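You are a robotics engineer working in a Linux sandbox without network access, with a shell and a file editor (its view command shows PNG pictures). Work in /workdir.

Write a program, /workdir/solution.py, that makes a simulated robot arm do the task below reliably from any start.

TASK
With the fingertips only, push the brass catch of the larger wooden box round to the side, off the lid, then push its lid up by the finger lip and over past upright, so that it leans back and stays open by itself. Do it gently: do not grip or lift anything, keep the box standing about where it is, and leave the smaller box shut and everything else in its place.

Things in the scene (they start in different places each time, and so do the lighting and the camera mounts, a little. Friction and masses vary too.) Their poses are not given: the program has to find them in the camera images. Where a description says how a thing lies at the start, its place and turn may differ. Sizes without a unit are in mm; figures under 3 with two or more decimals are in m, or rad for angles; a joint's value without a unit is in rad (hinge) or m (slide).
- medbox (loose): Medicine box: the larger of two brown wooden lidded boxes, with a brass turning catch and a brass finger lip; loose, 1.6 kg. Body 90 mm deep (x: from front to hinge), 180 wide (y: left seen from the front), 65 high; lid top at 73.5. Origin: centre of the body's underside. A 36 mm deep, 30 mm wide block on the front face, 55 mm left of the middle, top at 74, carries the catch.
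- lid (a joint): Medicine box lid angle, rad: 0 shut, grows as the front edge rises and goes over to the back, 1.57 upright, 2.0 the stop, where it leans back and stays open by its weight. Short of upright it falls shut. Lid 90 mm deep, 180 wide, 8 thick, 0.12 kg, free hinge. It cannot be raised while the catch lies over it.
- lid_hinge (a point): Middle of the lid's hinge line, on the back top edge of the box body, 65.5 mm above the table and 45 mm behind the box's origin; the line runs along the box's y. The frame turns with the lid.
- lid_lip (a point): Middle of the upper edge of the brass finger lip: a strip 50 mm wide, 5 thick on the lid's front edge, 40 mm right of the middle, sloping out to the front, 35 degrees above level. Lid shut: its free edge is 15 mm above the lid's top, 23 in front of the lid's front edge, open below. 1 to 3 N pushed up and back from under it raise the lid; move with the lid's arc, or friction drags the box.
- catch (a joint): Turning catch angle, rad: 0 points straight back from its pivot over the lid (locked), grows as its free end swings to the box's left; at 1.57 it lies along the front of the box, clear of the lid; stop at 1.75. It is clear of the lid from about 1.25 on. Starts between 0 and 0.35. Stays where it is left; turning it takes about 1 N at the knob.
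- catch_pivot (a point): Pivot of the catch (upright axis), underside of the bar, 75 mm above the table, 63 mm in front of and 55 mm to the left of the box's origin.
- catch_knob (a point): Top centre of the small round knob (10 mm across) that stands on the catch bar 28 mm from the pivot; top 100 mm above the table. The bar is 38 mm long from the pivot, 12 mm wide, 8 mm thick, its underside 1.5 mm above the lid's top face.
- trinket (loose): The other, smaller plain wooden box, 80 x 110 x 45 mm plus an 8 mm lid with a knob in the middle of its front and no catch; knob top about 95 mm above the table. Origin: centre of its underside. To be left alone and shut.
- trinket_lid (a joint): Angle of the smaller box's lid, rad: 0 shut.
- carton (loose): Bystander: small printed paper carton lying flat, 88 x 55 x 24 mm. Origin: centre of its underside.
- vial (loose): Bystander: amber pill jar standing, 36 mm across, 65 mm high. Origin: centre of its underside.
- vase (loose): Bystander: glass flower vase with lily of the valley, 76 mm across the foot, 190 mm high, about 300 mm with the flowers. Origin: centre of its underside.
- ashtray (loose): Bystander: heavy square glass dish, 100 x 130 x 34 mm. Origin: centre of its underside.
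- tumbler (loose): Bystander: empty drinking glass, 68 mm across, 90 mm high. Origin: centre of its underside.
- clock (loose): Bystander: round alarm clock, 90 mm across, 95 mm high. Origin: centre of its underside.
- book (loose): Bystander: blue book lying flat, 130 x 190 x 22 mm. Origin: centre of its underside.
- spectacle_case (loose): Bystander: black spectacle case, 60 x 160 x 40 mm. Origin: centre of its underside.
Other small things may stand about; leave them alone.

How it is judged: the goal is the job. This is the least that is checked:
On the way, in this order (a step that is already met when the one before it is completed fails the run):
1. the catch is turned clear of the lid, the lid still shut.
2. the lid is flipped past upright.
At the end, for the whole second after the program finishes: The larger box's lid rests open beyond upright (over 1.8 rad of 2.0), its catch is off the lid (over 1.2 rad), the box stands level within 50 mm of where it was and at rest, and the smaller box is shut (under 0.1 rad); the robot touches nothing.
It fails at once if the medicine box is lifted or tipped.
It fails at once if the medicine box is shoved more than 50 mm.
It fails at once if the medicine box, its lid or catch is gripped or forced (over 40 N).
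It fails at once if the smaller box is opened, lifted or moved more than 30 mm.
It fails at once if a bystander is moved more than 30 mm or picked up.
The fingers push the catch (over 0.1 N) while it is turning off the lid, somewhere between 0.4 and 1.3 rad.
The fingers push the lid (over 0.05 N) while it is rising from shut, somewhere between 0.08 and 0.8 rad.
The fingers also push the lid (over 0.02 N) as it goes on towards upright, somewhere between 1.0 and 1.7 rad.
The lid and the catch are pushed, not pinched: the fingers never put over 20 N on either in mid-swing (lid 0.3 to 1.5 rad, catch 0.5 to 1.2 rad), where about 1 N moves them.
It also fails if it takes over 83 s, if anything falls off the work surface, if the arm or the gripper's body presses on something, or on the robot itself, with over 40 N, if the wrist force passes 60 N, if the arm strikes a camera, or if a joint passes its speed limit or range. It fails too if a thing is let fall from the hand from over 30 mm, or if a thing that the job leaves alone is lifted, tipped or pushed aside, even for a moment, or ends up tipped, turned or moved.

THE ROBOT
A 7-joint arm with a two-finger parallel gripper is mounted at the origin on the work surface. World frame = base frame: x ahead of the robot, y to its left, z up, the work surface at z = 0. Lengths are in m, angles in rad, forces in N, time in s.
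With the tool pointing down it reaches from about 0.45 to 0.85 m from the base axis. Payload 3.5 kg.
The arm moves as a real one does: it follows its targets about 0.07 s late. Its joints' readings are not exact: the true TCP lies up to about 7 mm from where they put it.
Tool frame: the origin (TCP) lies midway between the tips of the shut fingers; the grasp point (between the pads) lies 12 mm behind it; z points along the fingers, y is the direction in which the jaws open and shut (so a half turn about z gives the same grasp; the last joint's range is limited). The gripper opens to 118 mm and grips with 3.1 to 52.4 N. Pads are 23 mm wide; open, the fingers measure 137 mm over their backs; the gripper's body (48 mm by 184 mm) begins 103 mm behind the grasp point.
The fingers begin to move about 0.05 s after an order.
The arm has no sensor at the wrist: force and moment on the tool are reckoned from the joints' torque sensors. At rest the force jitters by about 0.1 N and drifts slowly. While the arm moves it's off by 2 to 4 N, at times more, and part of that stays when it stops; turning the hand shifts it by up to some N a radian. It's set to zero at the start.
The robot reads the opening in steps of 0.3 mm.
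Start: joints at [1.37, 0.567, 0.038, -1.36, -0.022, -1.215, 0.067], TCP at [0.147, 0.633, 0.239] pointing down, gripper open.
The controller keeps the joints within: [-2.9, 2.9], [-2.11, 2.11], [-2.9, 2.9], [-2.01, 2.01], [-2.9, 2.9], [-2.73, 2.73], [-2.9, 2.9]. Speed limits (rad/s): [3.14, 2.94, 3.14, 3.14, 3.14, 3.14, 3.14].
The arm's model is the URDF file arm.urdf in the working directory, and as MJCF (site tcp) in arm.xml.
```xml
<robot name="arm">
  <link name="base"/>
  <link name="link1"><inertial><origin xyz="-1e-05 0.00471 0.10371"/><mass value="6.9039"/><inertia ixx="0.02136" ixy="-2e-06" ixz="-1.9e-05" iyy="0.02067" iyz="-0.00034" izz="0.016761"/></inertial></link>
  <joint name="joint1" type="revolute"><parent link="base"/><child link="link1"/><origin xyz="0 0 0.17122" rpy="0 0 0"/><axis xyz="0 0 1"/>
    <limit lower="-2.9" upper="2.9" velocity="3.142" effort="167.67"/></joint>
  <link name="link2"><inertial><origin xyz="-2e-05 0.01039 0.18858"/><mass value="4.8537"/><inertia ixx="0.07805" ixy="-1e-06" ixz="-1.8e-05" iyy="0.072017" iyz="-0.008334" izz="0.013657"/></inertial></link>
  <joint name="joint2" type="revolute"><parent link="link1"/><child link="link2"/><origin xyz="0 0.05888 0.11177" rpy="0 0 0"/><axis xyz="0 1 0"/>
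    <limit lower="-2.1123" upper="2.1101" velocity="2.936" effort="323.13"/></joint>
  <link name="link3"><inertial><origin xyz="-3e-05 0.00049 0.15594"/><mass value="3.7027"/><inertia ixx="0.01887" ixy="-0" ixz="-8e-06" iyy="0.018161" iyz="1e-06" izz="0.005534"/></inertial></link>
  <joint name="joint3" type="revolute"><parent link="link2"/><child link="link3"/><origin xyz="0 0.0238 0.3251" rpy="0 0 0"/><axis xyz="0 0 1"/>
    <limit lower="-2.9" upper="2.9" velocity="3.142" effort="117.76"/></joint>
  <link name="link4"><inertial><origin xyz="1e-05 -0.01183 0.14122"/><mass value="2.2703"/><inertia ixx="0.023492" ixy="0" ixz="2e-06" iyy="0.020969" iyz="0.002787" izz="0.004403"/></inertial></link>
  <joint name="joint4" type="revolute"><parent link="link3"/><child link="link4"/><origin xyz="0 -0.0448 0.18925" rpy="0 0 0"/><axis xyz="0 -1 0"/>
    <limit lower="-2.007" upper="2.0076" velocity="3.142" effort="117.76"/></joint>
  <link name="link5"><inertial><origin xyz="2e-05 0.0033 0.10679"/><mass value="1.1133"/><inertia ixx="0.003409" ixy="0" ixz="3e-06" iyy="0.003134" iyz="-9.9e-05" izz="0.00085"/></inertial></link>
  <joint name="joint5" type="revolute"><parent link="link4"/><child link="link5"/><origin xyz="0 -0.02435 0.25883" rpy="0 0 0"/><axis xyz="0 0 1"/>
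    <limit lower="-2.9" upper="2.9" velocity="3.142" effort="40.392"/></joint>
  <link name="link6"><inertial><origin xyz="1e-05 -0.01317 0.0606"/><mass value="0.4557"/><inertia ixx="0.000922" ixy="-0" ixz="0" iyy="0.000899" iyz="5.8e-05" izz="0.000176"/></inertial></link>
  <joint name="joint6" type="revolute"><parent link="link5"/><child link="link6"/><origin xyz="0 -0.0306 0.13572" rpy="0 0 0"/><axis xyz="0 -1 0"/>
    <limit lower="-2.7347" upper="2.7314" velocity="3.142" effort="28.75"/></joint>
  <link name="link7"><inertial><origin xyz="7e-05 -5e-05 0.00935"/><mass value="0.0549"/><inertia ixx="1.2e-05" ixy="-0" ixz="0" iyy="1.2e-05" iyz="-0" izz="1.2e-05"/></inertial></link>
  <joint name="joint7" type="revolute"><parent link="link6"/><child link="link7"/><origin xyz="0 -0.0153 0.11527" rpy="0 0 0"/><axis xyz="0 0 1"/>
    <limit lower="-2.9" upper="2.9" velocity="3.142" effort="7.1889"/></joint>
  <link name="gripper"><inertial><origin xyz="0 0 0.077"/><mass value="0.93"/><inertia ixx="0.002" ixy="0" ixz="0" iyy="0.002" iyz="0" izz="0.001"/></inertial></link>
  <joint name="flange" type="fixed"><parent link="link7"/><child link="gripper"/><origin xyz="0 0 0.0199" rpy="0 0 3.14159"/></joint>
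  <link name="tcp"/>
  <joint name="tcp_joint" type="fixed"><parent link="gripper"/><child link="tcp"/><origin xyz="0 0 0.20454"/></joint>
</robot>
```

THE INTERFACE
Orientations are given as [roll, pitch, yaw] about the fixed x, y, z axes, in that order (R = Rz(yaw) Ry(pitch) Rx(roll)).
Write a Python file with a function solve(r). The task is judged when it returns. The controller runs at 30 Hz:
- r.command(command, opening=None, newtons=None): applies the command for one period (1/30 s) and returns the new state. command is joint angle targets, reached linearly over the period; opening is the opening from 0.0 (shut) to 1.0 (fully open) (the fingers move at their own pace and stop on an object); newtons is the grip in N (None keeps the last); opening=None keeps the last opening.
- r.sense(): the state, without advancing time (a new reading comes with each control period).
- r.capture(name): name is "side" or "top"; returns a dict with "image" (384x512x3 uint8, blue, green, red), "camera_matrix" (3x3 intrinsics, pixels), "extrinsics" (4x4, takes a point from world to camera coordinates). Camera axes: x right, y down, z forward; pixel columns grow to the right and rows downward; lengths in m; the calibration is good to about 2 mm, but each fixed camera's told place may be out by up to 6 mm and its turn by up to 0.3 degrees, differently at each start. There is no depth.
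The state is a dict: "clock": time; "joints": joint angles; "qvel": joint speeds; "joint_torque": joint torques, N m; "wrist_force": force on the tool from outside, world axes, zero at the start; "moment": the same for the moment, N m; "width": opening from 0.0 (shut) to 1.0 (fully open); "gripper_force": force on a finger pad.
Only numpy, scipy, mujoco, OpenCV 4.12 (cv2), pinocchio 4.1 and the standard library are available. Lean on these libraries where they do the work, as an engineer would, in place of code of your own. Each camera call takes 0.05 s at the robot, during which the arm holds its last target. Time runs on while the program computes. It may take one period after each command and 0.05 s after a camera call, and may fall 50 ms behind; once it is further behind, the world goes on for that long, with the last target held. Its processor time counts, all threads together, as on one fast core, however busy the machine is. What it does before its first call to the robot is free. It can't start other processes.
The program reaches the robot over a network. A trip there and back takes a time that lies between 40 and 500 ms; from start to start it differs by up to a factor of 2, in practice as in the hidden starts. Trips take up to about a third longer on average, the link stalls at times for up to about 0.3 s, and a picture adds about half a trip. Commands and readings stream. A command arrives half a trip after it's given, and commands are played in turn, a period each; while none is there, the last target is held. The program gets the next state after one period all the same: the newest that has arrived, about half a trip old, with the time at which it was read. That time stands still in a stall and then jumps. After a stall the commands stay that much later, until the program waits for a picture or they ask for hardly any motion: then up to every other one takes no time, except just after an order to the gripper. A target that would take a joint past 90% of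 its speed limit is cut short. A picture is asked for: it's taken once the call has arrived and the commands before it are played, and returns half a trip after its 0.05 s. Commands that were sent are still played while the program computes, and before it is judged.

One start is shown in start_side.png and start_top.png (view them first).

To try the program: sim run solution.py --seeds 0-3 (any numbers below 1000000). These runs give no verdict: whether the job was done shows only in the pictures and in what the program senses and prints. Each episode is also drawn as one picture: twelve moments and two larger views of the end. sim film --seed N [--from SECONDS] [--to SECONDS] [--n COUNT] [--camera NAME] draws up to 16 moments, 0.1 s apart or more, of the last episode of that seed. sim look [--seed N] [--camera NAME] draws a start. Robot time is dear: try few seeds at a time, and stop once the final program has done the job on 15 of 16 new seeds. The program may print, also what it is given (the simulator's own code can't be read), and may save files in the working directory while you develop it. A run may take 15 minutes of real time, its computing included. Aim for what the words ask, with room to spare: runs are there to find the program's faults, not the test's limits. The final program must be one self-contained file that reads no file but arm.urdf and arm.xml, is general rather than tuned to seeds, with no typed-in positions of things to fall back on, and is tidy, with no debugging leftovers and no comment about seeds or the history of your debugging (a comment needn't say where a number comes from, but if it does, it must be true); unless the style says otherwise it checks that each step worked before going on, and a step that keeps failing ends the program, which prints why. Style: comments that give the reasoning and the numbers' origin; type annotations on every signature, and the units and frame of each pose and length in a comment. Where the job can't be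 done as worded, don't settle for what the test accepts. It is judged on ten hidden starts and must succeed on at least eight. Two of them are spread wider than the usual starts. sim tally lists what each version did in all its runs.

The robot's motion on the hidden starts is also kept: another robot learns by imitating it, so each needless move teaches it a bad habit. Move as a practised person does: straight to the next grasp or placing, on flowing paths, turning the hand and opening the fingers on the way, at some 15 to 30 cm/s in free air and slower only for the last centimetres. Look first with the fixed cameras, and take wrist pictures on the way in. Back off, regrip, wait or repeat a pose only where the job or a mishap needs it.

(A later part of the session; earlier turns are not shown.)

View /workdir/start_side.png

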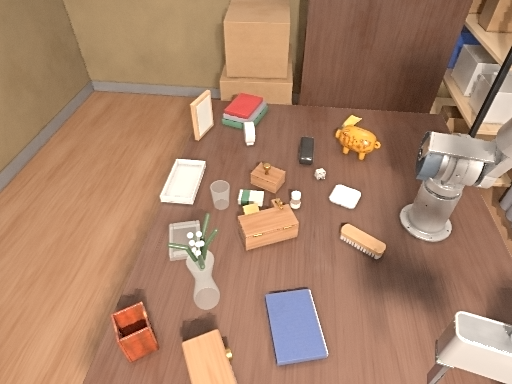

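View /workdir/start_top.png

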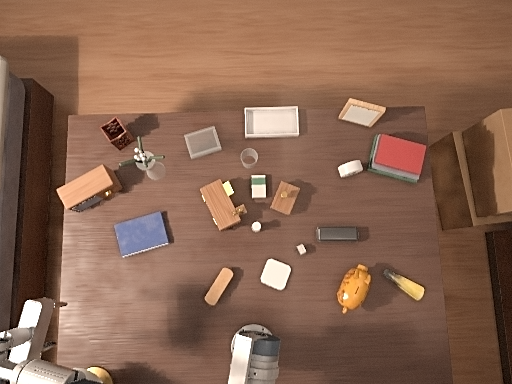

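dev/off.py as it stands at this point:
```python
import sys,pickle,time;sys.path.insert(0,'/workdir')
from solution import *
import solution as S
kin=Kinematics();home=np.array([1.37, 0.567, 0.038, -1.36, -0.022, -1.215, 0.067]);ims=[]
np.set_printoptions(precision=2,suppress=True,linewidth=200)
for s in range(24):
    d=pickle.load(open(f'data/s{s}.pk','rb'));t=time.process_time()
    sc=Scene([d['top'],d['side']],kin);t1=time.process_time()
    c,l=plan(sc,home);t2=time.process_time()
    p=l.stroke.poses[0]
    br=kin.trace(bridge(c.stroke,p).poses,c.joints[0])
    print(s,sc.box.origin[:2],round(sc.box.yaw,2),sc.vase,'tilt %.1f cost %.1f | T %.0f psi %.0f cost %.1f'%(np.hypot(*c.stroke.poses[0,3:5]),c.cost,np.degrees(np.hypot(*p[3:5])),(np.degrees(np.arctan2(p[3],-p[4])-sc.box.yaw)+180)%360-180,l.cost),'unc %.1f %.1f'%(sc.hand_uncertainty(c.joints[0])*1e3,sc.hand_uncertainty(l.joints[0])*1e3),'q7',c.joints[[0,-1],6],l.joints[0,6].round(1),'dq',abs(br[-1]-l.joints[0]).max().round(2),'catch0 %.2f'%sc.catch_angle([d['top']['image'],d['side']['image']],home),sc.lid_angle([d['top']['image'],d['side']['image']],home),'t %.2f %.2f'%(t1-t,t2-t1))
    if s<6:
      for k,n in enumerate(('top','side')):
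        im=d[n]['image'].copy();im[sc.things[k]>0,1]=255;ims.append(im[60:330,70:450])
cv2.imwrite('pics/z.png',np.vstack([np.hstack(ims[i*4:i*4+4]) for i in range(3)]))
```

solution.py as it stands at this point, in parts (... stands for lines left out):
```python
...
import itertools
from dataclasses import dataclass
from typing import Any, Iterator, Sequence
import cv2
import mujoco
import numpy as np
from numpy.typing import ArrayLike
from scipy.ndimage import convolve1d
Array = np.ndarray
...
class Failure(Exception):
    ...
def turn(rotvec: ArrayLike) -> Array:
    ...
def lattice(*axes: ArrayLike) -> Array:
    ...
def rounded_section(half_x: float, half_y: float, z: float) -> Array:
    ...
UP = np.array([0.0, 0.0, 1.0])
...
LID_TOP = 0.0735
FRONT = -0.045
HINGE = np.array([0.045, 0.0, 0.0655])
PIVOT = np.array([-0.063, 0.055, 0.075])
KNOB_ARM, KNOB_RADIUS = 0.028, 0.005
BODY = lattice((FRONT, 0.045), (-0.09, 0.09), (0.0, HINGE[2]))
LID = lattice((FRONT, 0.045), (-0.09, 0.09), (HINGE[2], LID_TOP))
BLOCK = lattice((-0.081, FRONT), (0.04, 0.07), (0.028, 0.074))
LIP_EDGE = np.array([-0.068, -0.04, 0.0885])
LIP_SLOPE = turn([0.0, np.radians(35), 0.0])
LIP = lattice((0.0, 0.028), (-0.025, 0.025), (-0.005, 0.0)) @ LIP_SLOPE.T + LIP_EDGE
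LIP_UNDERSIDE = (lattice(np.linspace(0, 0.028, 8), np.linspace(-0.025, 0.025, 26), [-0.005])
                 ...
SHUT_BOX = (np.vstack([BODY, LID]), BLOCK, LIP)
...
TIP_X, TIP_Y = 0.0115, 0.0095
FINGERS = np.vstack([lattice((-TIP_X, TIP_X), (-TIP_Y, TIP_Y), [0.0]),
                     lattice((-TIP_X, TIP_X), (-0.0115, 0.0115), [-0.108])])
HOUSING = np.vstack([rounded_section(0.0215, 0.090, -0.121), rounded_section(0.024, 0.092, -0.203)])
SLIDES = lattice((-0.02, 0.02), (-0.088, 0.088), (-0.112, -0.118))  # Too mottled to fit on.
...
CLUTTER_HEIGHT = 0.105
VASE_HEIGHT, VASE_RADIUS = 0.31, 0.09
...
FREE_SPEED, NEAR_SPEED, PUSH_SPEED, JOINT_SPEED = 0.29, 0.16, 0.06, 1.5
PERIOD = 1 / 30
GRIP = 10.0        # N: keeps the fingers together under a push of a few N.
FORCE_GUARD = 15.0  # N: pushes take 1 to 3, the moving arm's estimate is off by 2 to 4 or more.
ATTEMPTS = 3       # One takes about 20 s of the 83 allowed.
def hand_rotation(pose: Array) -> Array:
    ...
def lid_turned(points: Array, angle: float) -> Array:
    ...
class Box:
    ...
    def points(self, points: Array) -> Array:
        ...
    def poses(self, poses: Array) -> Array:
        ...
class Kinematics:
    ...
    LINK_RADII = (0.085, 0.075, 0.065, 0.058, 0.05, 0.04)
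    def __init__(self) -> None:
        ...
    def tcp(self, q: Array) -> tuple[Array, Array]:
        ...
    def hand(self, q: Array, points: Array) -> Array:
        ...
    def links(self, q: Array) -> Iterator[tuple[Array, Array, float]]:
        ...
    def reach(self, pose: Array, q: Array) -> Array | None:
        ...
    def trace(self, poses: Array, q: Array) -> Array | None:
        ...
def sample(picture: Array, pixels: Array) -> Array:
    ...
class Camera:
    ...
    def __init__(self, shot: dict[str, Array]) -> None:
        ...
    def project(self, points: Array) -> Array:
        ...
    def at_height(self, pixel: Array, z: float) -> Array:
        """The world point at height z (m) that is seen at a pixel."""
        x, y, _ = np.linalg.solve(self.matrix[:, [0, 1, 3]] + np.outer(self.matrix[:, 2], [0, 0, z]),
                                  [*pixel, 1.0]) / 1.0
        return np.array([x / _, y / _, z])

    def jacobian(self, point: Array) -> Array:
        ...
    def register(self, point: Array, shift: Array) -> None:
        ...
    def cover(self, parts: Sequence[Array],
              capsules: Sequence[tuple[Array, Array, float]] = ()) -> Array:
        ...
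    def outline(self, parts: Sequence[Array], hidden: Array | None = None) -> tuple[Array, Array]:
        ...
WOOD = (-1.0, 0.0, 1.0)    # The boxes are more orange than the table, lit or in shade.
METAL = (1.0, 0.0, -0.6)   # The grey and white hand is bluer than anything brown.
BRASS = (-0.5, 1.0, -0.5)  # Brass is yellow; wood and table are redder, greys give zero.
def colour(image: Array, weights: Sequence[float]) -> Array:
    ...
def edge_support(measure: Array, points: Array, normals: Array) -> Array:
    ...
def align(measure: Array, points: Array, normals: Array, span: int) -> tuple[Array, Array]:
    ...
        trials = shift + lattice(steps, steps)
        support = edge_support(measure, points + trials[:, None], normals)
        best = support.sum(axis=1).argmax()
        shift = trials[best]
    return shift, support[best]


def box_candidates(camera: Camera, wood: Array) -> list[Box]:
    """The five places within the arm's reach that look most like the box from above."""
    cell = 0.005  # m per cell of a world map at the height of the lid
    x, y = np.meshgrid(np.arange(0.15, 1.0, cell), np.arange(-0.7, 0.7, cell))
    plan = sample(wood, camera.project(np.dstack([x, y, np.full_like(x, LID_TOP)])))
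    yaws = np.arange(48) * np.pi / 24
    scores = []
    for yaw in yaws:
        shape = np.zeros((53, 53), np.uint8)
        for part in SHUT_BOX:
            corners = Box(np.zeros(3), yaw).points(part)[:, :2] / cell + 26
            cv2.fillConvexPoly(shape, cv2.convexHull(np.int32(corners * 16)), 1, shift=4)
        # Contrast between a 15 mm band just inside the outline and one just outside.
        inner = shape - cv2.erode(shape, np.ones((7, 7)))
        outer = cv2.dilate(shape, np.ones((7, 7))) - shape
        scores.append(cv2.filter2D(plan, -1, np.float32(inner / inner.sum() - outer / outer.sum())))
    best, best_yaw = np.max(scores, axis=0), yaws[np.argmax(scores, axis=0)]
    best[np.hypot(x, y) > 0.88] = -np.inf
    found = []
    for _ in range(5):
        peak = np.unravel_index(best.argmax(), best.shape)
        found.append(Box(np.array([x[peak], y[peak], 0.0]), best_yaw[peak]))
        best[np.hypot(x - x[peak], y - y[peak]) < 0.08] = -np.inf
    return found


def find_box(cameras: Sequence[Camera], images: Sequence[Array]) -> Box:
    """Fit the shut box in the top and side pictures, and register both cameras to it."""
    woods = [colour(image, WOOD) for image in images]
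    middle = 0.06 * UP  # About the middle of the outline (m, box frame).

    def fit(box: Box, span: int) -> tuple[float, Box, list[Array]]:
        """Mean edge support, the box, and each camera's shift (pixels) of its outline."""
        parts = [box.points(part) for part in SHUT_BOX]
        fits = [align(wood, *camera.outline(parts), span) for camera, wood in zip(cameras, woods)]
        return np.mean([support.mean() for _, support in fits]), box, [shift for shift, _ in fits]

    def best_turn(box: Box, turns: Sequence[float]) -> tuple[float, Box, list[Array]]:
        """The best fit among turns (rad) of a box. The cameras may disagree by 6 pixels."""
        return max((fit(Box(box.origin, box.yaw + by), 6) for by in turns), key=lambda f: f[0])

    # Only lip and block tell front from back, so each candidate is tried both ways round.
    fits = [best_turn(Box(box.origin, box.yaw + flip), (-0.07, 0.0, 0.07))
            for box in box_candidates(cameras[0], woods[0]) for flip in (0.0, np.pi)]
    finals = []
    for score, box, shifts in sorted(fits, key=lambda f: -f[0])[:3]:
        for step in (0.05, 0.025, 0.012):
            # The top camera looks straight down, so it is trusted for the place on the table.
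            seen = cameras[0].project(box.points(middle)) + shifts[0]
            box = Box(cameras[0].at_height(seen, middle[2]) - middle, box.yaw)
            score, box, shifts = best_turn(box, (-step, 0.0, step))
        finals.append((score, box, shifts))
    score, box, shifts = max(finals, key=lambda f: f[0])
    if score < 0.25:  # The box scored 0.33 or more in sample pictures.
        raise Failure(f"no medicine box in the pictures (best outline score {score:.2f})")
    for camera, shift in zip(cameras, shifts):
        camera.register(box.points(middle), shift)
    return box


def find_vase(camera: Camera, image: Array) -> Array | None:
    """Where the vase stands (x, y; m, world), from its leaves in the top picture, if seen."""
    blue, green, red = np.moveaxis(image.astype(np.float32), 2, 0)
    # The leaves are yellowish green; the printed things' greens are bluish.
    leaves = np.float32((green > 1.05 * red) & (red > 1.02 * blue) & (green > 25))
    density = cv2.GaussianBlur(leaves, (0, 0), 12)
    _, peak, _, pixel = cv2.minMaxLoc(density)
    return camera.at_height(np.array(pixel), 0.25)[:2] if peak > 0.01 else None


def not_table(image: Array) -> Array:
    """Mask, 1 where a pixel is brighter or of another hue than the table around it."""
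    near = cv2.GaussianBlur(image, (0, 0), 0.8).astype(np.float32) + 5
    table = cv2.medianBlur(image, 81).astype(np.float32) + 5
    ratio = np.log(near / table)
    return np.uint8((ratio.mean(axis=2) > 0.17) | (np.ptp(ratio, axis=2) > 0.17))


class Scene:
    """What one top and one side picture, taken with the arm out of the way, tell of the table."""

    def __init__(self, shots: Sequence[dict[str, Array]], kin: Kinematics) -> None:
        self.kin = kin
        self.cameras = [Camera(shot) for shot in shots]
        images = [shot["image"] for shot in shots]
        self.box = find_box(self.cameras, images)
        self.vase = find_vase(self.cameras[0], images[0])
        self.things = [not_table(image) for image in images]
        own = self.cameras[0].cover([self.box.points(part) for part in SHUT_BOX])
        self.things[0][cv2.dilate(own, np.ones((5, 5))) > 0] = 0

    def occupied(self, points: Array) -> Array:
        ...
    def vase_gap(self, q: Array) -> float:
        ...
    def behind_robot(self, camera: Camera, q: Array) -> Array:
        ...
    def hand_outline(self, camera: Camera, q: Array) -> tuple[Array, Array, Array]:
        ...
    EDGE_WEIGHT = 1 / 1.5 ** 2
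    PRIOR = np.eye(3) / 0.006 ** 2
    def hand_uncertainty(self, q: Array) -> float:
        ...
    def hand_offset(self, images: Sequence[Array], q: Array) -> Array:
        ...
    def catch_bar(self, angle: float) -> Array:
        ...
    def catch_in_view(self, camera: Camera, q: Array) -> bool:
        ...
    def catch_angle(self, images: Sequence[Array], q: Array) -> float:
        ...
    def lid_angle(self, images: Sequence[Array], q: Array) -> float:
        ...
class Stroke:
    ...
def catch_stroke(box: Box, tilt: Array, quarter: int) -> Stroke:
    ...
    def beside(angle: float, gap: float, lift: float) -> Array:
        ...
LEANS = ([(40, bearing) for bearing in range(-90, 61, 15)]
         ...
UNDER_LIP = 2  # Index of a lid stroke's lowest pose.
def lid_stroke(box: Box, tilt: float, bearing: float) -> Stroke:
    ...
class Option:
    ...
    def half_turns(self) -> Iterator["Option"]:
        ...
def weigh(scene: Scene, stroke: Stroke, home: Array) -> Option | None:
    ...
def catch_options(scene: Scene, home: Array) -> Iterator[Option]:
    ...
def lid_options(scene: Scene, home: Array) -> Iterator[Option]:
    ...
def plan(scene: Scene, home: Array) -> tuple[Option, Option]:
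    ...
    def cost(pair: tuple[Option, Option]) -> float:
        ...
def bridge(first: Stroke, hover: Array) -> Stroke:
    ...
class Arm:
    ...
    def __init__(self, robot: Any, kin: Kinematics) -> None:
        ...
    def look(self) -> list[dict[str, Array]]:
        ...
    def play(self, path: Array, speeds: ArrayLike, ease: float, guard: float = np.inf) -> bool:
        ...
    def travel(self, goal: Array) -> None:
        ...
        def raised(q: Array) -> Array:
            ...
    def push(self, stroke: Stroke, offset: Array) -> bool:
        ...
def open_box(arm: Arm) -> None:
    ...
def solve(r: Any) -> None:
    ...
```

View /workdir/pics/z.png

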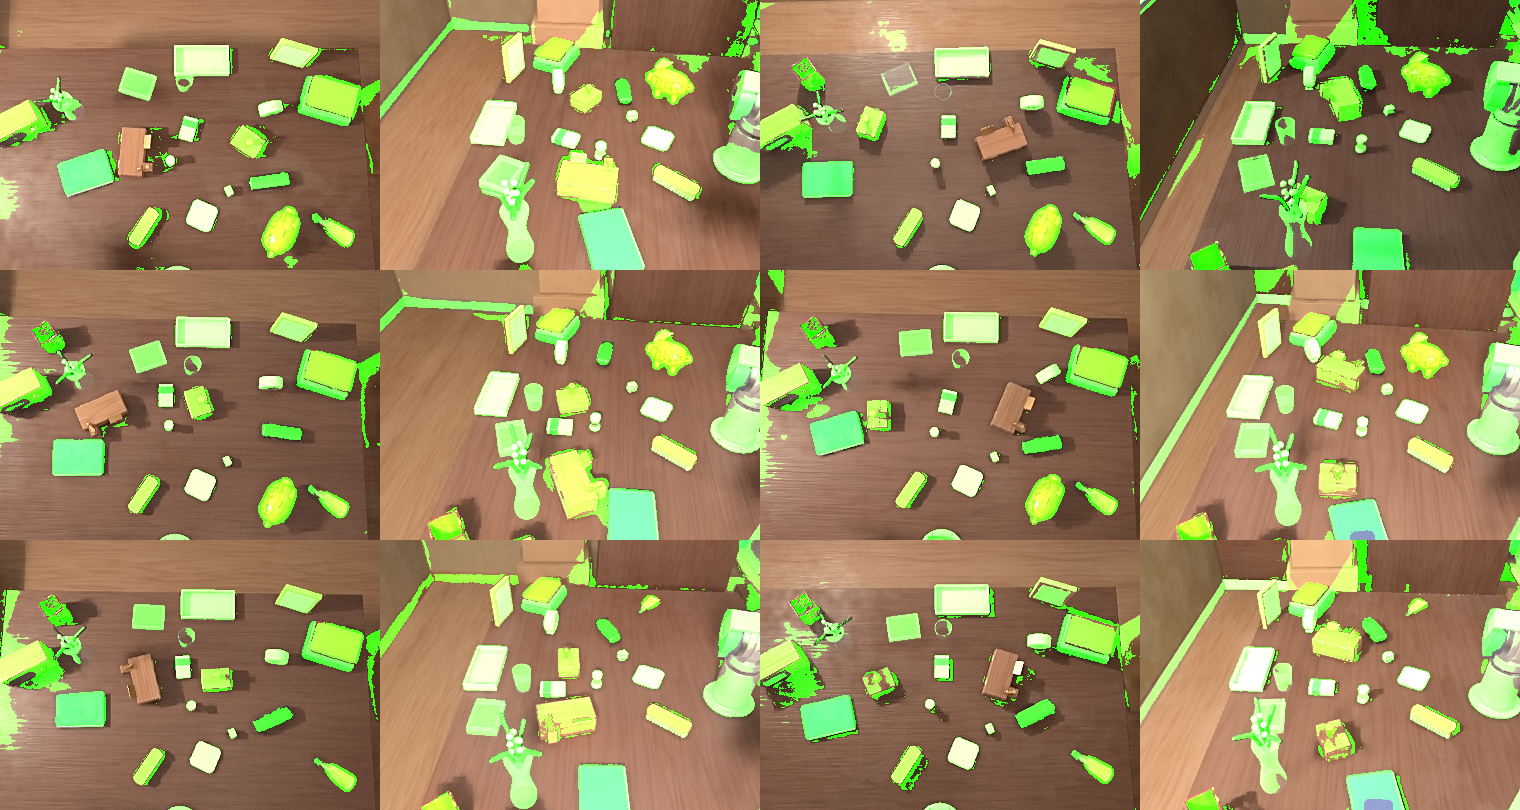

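```bash
cd /workdir; cat > dev/col.py <<'E'
import sys,pickle;sys.path.insert(0,'/workdir')
from solution import *
ims=[]
for s in (0,1,2,5,7,14,19,22):
    d=pickle.load(open(f'data/s{s}.pk','rb'))
    for n in('top','side'):
        im=d[n]['image'].astype('f4');b,g,r=np.moveaxis(cv2.GaussianBlur(im,(0,0),.6),2,0)
        m=(g>1.03*r)&(g>20)
        k,lab,st,cen=cv2.connectedComponentsWithStats(np.uint8(m))
        print(s,n,[(cen[i].round().astype(int).tolist(),int(st[i,4]),np.median(im[lab==i],0).astype(int).tolist()) for i in range(1,k) if st[i,4]>20 and st[i,4]<400 and 100<cen[i,0]<300])
E
python3 dev/col.py
```

```text
0 top [([259, 183], 73, [111, 142, 122])]
0 side [([259, 121], 80, [98, 122, 110]), ([235, 126], 124, [112, 141, 119]), ([250, 196], 99, [132, 165, 138]), ([205, 261], 246, [90, 124, 115])]
1 top [([258, 181], 71, [113, 145, 125])]
1 side [([253, 120], 116, [46, 58, 52]), ([228, 124], 75, [32, 46, 37]), ([245, 195], 99, [93, 117, 95]), ([226, 269], 32, [83, 104, 99])]
2 top [([236, 180], 68, [90, 115, 99])]
2 side [([261, 122], 28, [80, 100, 96]), ([237, 128], 117, [103, 133, 113]), ([244, 216], 105, [105, 135, 115]), ([213, 257], 160, [84, 120, 109])]
5 top [([252, 181], 72, [125, 155, 133])]
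5 side [([254, 125], 68, [79, 100, 92]), ([227, 130], 87, [145, 176, 150]), ([246, 207], 109, [165, 200, 166]), ([201, 258], 54, [114, 150, 138])]
7 top [([248, 186], 66, [114, 138, 122])]
7 side [([230, 120], 128, [119, 145, 130]), ([247, 206], 111, [140, 171, 142]), ([208, 239], 23, [143, 180, 172]), ([217, 260], 88, [112, 149, 140]), ([210, 280], 201, [102, 135, 125])]
14 top [([258, 182], 67, [97, 121, 106])]
14 side [([228, 129], 54, [74, 93, 82]), ([248, 134], 29, [27, 40, 34]), ([253, 203], 92, [90, 114, 97]), ([213, 268], 101, [66, 91, 84]), ([193, 270], 37, [54, 76, 70])]
19 top [([243, 170], 63, [113, 139, 123])]
19 side [([253, 117], 61, [98, 118, 107]), ([227, 124], 116, [124, 150, 127]), ([224, 205], 112, [150, 181, 153]), ([205, 243], 143, [90, 123, 112]), ([193, 258], 94, [84, 116, 107])]
22 top [([235, 207], 72, [102, 125, 109])]
22 side [([226, 124], 21, [110, 136, 128]), ([271, 221], 85, [125, 153, 137])]
```

```bash
cd /workdir; python3 - <<'E'
s=open('solution.py').read()
a=s.index('def find_vase');b=s.index('class Scene')
s=s[:a]+'''def find_vase(cameras: Sequence[Camera], images: Sequence[Array]) -> Array | None:
    """Where the vase stands (x, y; m, world): where both cameras see leaves 0.24 m up."""
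    x, y = np.meshgrid(np.arange(0.0, 1.1, 0.01), np.arange(-0.8, 0.8, 0.01))
    plane = np.dstack([x, y, np.full_like(x, 0.24)])
    both = np.ones_like(x)
    for camera, image in zip(cameras, images):
        blue, green, red = np.moveaxis(cv2.GaussianBlur(np.float32(image), (0, 0), 0.6), 2, 0)
        # The leaves are yellowish green; the printed things' greens are bluish.
        leaves = np.float32((green > red) & (red - blue > green - red) & (red - blue > 0.1 * green))
        both *= sample(cv2.GaussianBlur(leaves, (0, 0), 12), camera.project(plane))
    peak = np.unravel_index(both.argmax(), both.shape)
    return plane[peak][:2] if both[peak] > 1e-4 else None


def not_table(image: Array) -> Array:
    """Mask, 1 where a pixel is brighter, bluer or more orange than the table round it.

    Shadows are none of these, so they count as free table.
    """
    near = cv2.GaussianBlur(image, (0, 0), 0.8) + np.float32(5)
    table = cv2.medianBlur(image, 81) + np.float32(5)
    ratio = np.log(near / table)
    return np.uint8((ratio.mean(axis=2) > 0.17) | (ratio[..., 0] - ratio[..., 2] > 0.14)
                    | ((near - table) @ np.float32(WOOD) > 16))


'''+s[b:]
s=s.replace("find_vase(self.cameras[0], images[0])","find_vase(self.cameras, images)")
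s=s.replace('''        x, y, _ = np.linalg.solve(self.matrix[:, [0, 1, 3]] + np.outer(self.matrix[:, 2], [0, 0, z]),
                                  [*pixel, 1.0]) / 1.0
        return np.array([x / _, y / _, z])''','''        homography = np.c_[self.matrix[:, :2], self.matrix[:, 3] + z * self.matrix[:, 2]]
        x, y, scale = np.linalg.solve(homography, [*pixel, 1.0])
        return np.array([x / scale, y / scale, z])''')
s=s.replace("def box_candidates(camera: Camera, wood: Array)","def box_candidates(camera: Camera, image: Array)")
s=s.replace('''    plan = sample(wood, camera.project(np.dstack([x, y, np.full_like(x, LID_TOP)])))
''','''    pixels = camera.project(np.dstack([x, y, np.full_like(x, LID_TOP)]))
    wood = sample(colour(image, WOOD), pixels)
''').replace("cv2.filter2D(plan,","cv2.filter2D(wood,").replace("box_candidates(cameras[0], woods[0])","box_candidates(cameras[0], images[0])")
s=s.replace('''    best[np.hypot(x, y) > 0.88] = -np.inf
''','''    # Wood has about half as much blue as red; yellow and orange things have far less.
    blue, red = (cv2.blur(sample(np.float32(image[..., i]), pixels), (13, 13)) for i in (0, 2))
    best[(np.hypot(x, y) > 0.88) | (blue < 0.36 * red)] = -np.inf
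''')
open('solution.py','w').write(s)
E
cat > dev/marg.py <<'E'
import sys,pickle,glob;sys.path.insert(0,'/workdir')
from solution import *
np.set_printoptions(precision=2,suppress=True,linewidth=200)
for s in range(24):
    d=pickle.load(open(f'data/s{s}.pk','rb'));C=[Camera(d[n]) for n in('top','side')];I=[d[n]['image'] for n in('top','side')];W=[colour(i,WOOD) for i in I]
    out=[]
    for b in box_candidates(C[0],I[0]):
        sc=[max(np.mean([align(w,*c.outline([Box(b.origin,b.yaw+f+t).points(p) for p in SHUT_BOX]),6)[1].mean() for c,w in zip(C,W)]) for t in(-.07,0,.07)) for f in(0,np.pi)]
        u=C[0].project(b.origin+.07*UP).astype(int);m=I[0][u[1]-8:u[1]+8,u[0]-8:u[0]+8].mean((0,1))
        out.append('(%.2f %.2f) %.2f %.2f br%.2f'%(*b.origin[:2],*sc,m[0]/m[2]))
    print(s,' | '.join(out))
E
python3 dev/marg.py; python3 dev/off.py
```

```text
0 (0.21 -0.37) 0.32 0.36 br0.38 | (0.52 0.18) 0.45 0.41 br0.51 | (0.15 -0.56) 0.15 0.14 br0.51 | (0.29 -0.37) 0.28 0.22 br0.43 | (0.63 0.61) 0.21 0.19 br0.53
1 (0.55 -0.23) 0.42 0.27 br0.51 | (0.23 -0.33) 0.33 0.27 br0.39 | (0.15 -0.55) 0.15 0.15 br0.60 | (0.20 -0.41) 0.33 0.25 br0.34 | (0.28 -0.40) 0.21 0.24 br0.38
2 (0.21 -0.36) 0.29 0.36 br0.38 | (0.56 0.30) 0.50 0.30 br0.52 | (0.27 -0.43) 0.32 0.29 br0.35 | (0.53 0.38) 0.21 0.20 br0.56 | (0.15 -0.56) 0.13 0.12 br0.56
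3 (0.21 -0.37) 0.29 0.35 br0.39 | (0.56 -0.26) 0.39 0.24 br0.53 | (0.15 -0.57) 0.14 0.14 br0.52 | (0.29 -0.40) 0.20 0.23 br0.38 | (0.55 0.29) 0.22 0.18 br0.56
4 (0.57 0.15) 0.45 0.31 br0.52 | (0.15 -0.56) 0.11 0.10 br0.53 | (0.63 0.62) 0.20 0.21 br0.58 | (0.56 0.39) 0.26 0.15 br0.63 | (0.32 0.38) 0.13 0.21 br0.63
5 (0.15 -0.56) 0.11 0.09 br0.50 | (0.57 -0.24) 0.35 0.37 br0.52 | (0.63 0.62) 0.20 0.19 br0.59 | (0.49 0.25) 0.15 0.13 br0.56 | (0.54 0.33) 0.15 0.12 br0.61
6 (0.52 0.25) 0.42 0.27 br0.50 | (0.62 0.62) 0.25 0.27 br0.52 | (0.24 -0.35) 0.26 0.22 br0.38 | (0.15 -0.57) 0.13 0.13 br0.56 | (0.21 -0.43) 0.26 0.20 br0.34
7 (0.21 -0.37) 0.31 0.33 br0.38 | (0.15 -0.56) 0.11 0.12 br0.49 | (0.54 -0.22) 0.33 0.21 br0.51 | (0.29 -0.38) 0.17 0.20 br0.40 | (0.53 0.49) 0.16 0.10 br0.63
8 (0.21 -0.37) 0.27 0.34 br0.35 | (0.64 0.15) 0.38 0.25 br0.53 | (0.15 -0.57) 0.16 0.15 br0.51 | (0.29 -0.38) 0.18 0.21 br0.40 | (0.50 0.45) 0.24 0.13 br0.55
9 (0.49 -0.29) 0.41 0.28 br0.51 | (0.58 0.30) 0.21 0.21 br0.57 | (0.51 0.24) 0.23 0.21 br0.54 | (0.58 0.43) 0.15 0.21 br0.52 | (0.32 0.38) 0.15 0.19 br0.58
10 (0.21 -0.37) 0.31 0.35 br0.38 | (0.62 0.24) 0.38 0.25 br0.52 | (0.15 -0.56) 0.12 0.10 br0.55 | (0.29 -0.38) 0.21 0.23 br0.45 | (0.63 0.62) 0.22 0.20 br0.55
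11 (0.60 0.08) 0.39 0.26 br0.49 | (0.15 -0.56) 0.11 0.10 br0.56 | (0.62 0.62) 0.23 0.21 br0.54 | (0.50 0.36) 0.13 0.23 br0.64 | (0.25 0.44) 0.11 0.16 br0.61
12 (0.49 -0.09) 0.51 0.33 br0.51 | (0.25 -0.38) 0.31 0.36 br0.38 | (0.15 -0.55) 0.15 0.14 br0.59 | (0.15 -0.40) 0.31 0.30 br0.40 | (0.15 -0.32) 0.17 0.21 br0.43
13 (0.62 -0.24) 0.36 0.23 br0.51 | (0.15 -0.56) 0.10 0.09 br0.54 | (0.56 0.36) 0.15 0.20 br0.59 | (0.30 0.40) 0.12 0.20 br0.59 | (0.41 0.54) 0.14 0.13 br0.58
14 (0.53 -0.26) 0.41 0.27 br0.52 | (0.15 -0.56) 0.12 0.11 br0.54 | (0.52 0.37) 0.22 0.15 br0.63 | (0.62 0.62) 0.21 0.20 br0.60 | (0.73 0.10) 0.16 0.16 br0.58
15 (0.21 -0.36) 0.29 0.33 br0.37 | (0.62 0.17) 0.41 0.29 br0.57 | (0.15 -0.56) 0.16 0.15 br0.51 | (0.28 -0.40) 0.19 0.18 br0.36 | (0.62 0.62) 0.18 0.16 br0.58
16 (0.22 -0.38) 0.30 0.32 br0.38 | (0.54 -0.17) 0.42 0.28 br0.51 | (0.15 -0.57) 0.16 0.15 br0.51 | (0.63 0.62) 0.19 0.18 br0.53 | (0.53 0.43) 0.23 0.12 br0.53
17 (0.18 -0.36) 0.24 0.30 br0.38 | (0.15 -0.55) 0.14 0.12 br0.56 | (0.27 -0.37) 0.25 0.20 br0.39 | (0.58 0.19) 0.39 0.21 br0.55 | (0.52 0.34) 0.24 0.15 br0.59
18 (0.20 -0.36) 0.27 0.34 br0.39 | (0.54 -0.12) 0.49 0.33 br0.52 | (0.15 -0.56) 0.12 0.11 br0.53 | (0.28 -0.37) 0.26 0.23 br0.38 | (0.62 0.62) 0.23 0.21 br0.58
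19 (0.21 -0.36) 0.27 0.33 br0.39 | (0.64 -0.18) 0.47 0.31 br0.49 | (0.15 -0.56) 0.13 0.15 br0.56 | (0.29 -0.35) 0.22 0.21 br0.44 | (0.26 -0.43) 0.30 0.24 br0.35
20 (0.21 -0.38) 0.30 0.37 br0.40 | (0.52 -0.20) 0.46 0.28 br0.54 | (0.15 -0.57) 0.13 0.12 br0.61 | (0.27 -0.43) 0.33 0.30 br0.36 | (0.63 0.62) 0.24 0.23 br0.62
21 (0.21 -0.36) 0.31 0.34 br0.38 | (0.63 0.16) 0.47 0.30 br0.53 | (0.15 -0.56) 0.14 0.14 br0.51 | (0.29 -0.35) 0.24 0.22 br0.41 | (0.56 0.47) 0.16 0.09 br0.60
22 (0.15 -0.56) 0.16 0.14 br0.59 | (0.56 -0.08) 0.42 0.22 br0.52 | (0.59 0.30) 0.22 0.23 br0.55 | (0.63 0.62) 0.20 0.22 br0.55 | (0.19 -0.42) 0.21 0.19 br0.33
23 (0.19 -0.36) 0.26 0.32 br0.37 | (0.60 0.14) 0.38 0.27 br0.55 | (0.15 -0.57) 0.11 0.10 br0.56 | (0.28 -0.36) 0.23 0.22 br0.45 | (0.21 -0.44) 0.31 0.29 br0.35
0 [0.52 0.17] 1.46 [ 0.61 -0.07] tilt 0.4 cost 1.6 | T 50 psi 75 cost 6.0 unc 1.9 1.3 q7 [-1.13 -2.61] -2.7 dq 0.1 catch0 0.20 0.0 t 0.45 0.13
1 [ 0.55 -0.23] 3.44 [ 0.61 -0.06] tilt 0.0 cost 1.4 | T 40 psi -45 cost 3.1 unc 2.5 1.5 q7 [ 0.95 -0.59] 0.2 dq 0.08 catch0 1.45 0.30000000000000004 t 0.32 0.15
2 [0.56 0.3 ] 0.43 [ 0.63 -0.41] tilt 0.0 cost 0.9 | T 50 psi 75 cost 1.2 unc 2.1 1.6 q7 [ 0.18 -1.2 ] -2.4 dq 0.13 catch0 0.20 0.0 t 0.32 0.13
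3 [ 0.56 -0.26] 1.18 [ 0.59 -0.06] tilt 0.2 cost 1.5 | T 50 psi 0 cost 0.9 unc 2.1 2.1 q7 [-0.05 -1.55] -2.2 dq 0.12 catch0 0.10 0.0 t 0.32 0.13
4 [0.57 0.15] 4.96 [ 0.63 -0.05] tilt 0.0 cost 1.2 | T 50 psi 0 cost 0.5 unc 2.3 1.4 q7 [ 0.14 -1.34] -0.6 dq 0.11 catch0 0.10 0.0 t 0.34 0.15
5 [ 0.58 -0.25] 7.54 [ 0.63 -0.4 ] tilt 0.0 cost 3.8 | T 50 psi -45 cost 4.8 unc 2.5 1.3 q7 [-0.08 -1.57] -2.2 dq 0.09 catch0 0.50 0.0 t 0.37 0.14
6 [0.52 0.25] 3.78 [ 0.61 -0.04] tilt 0.0 cost 0.6 | T 50 psi 45 cost 0.7 unc 1.7 1.6 q7 [-0.15 -1.71] -0.6 dq 0.06 catch0 0.00 0.0 t 0.37 0.17
7 [ 0.23 -0.4 ] 4.35 None tilt 0.2 cost 2.4 | T 50 psi -60 cost 1.4 unc 3.1 1.5 q7 [ 1.07 -0.36] -0.3 dq 0.16 catch0 1.30 0.0 t 0.35 0.10
8 [0.64 0.15] 0.9 [0.67 0.43] tilt 0.0 cost 0.8 | T 40 psi 60 cost 1.2 unc 1.8 1.4 q7 [-0.6 -2. ] -2.3 dq 0.11 catch0 0.15 0.0 t 0.34 0.13
9 [ 0.49 -0.3 ] 4.25 [ 0.66 -0.04] tilt 0.0 cost 1.2 | T 40 psi -90 cost 2.1 unc 2.3 1.7 q7 [ 0.06 -1.41] 0.1 dq 0.03 catch0 0.10 0.0 t 0.34 0.14
10 [0.62 0.24] 0.29 [ 0.63 -0.04] tilt 0.0 cost 1.0 | T 40 psi -90 cost 1.9 unc 2.2 1.4 q7 [ 0.19 -1.19] -0.7 dq 0.12 catch0 0.35 0.0 t 0.35 0.13
11 [0.6  0.08] 2.78 None tilt 0.0 cost 1.1 | T 40 psi -45 cost 1.4 unc 2.3 1.4 q7 [ 0.49 -1.06] -2.2 dq 0.2 catch0 0.05 0.0 t 0.36 0.12
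12 [ 0.49 -0.09] 6.15 [ 0.62 -0.04] tilt 0.2 cost 7.3 | T 50 psi 90 cost 1.9 unc 2.2 2.0 q7 [ 0.08 -1.32] -2.6 dq 0.11 catch0 0.30 0.0 t 0.35 0.10
13 [ 0.62 -0.25] 0.06 [ 0.63 -0.05] tilt 0.0 cost 4.6 | T 40 psi 30 cost 0.9 unc 2.8 1.4 q7 [-0.35 -1.74] -2.1 dq 0.07 catch0 0.45 0.0 t 0.35 0.14
14 [ 0.53 -0.27] 1.88 [ 0.61 -0.07] tilt 0.1 cost 1.5 | T 50 psi -45 cost 0.9 unc 2.6 1.8 q7 [ 0.78 -0.77] -2.2 dq 0.18 catch0 0.15 0.0 t 0.36 0.14
15 [0.62 0.17] 1.76 [ 0.62 -0.02] tilt 0.4 cost 5.1 | T 50 psi 30 cost 5.4 unc 1.8 1.2 q7 [ 0.08 -1.42] -2.2 dq 0.14 catch0 0.30 0.0 t 0.33 0.13
16 [ 0.54 -0.18] 3.94 [ 0.63 -0.08] tilt 0.0 cost 5.5 | T 50 psi 0 cost 7.7 unc 2.8 1.6 q7 [2.12 0.62] -0.5 dq 0.21 catch0 0.20 0.0 t 0.33 0.14
17 [0.58 0.19] 6.24 [ 0.61 -0.02] tilt 0.2 cost 1.1 | T 50 psi -60 cost 1.4 unc 1.9 1.3 q7 [ 0.51 -0.91] -0.6 dq 0.15 catch0 0.10 0.0 t 0.33 0.12
18 [ 0.54 -0.12] 5.01 [ 0.63 -0.4 ] tilt 0.3 cost 1.3 | T 40 psi -60 cost 1.5 unc 1.9 1.9 q7 [ 1.21 -0.25] -0.4 dq 0.15 catch0 0.00 0.0 t 0.32 0.13
19 [ 0.64 -0.18] 5.95 [ 0.66 -0.03] tilt 0.1 cost 7.6 | T 50 psi 60 cost 1.0 unc 1.9 1.4 q7 [ 0.18 -1.23] -2.3 dq 0.1 catch0 0.55 0.0 t 0.32 0.13
20 [ 0.52 -0.2 ] 3.61 None tilt 0.0 cost 1.1 | T 50 psi -15 cost 0.3 unc 2.2 1.3 q7 [ 0.82 -0.71] -0.3 dq 0.1 catch0 0.25 0.0 t 0.35 0.14
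21 [0.64 0.16] 2.23 [ 0.62 -0.06] tilt 0.0 cost 3.6 | T 40 psi 0 cost 2.9 unc 2.0 1.2 q7 [-0.4  -1.92] -2.2 dq 0.15 catch0 1.25 0.0 t 0.35 0.14
22 [ 0.56 -0.08] 3.13 None tilt 0.0 cost 1.1 | T 50 psi 45 cost 0.8 unc 2.4 1.4 q7 [-0.1  -1.65] -0.5 dq 0.06 catch0 0.20 0.0 t 0.34 0.13
23 [0.6  0.14] 5.31 [ 0.62 -0.08] tilt 0.0 cost 0.8 | T 50 psi -15 cost 0.4 unc 2.0 1.4 q7 [ 1.34 -0.11] -0.6 dq 0.2 catch0 0.15 0.0 t 0.31 0.13
```

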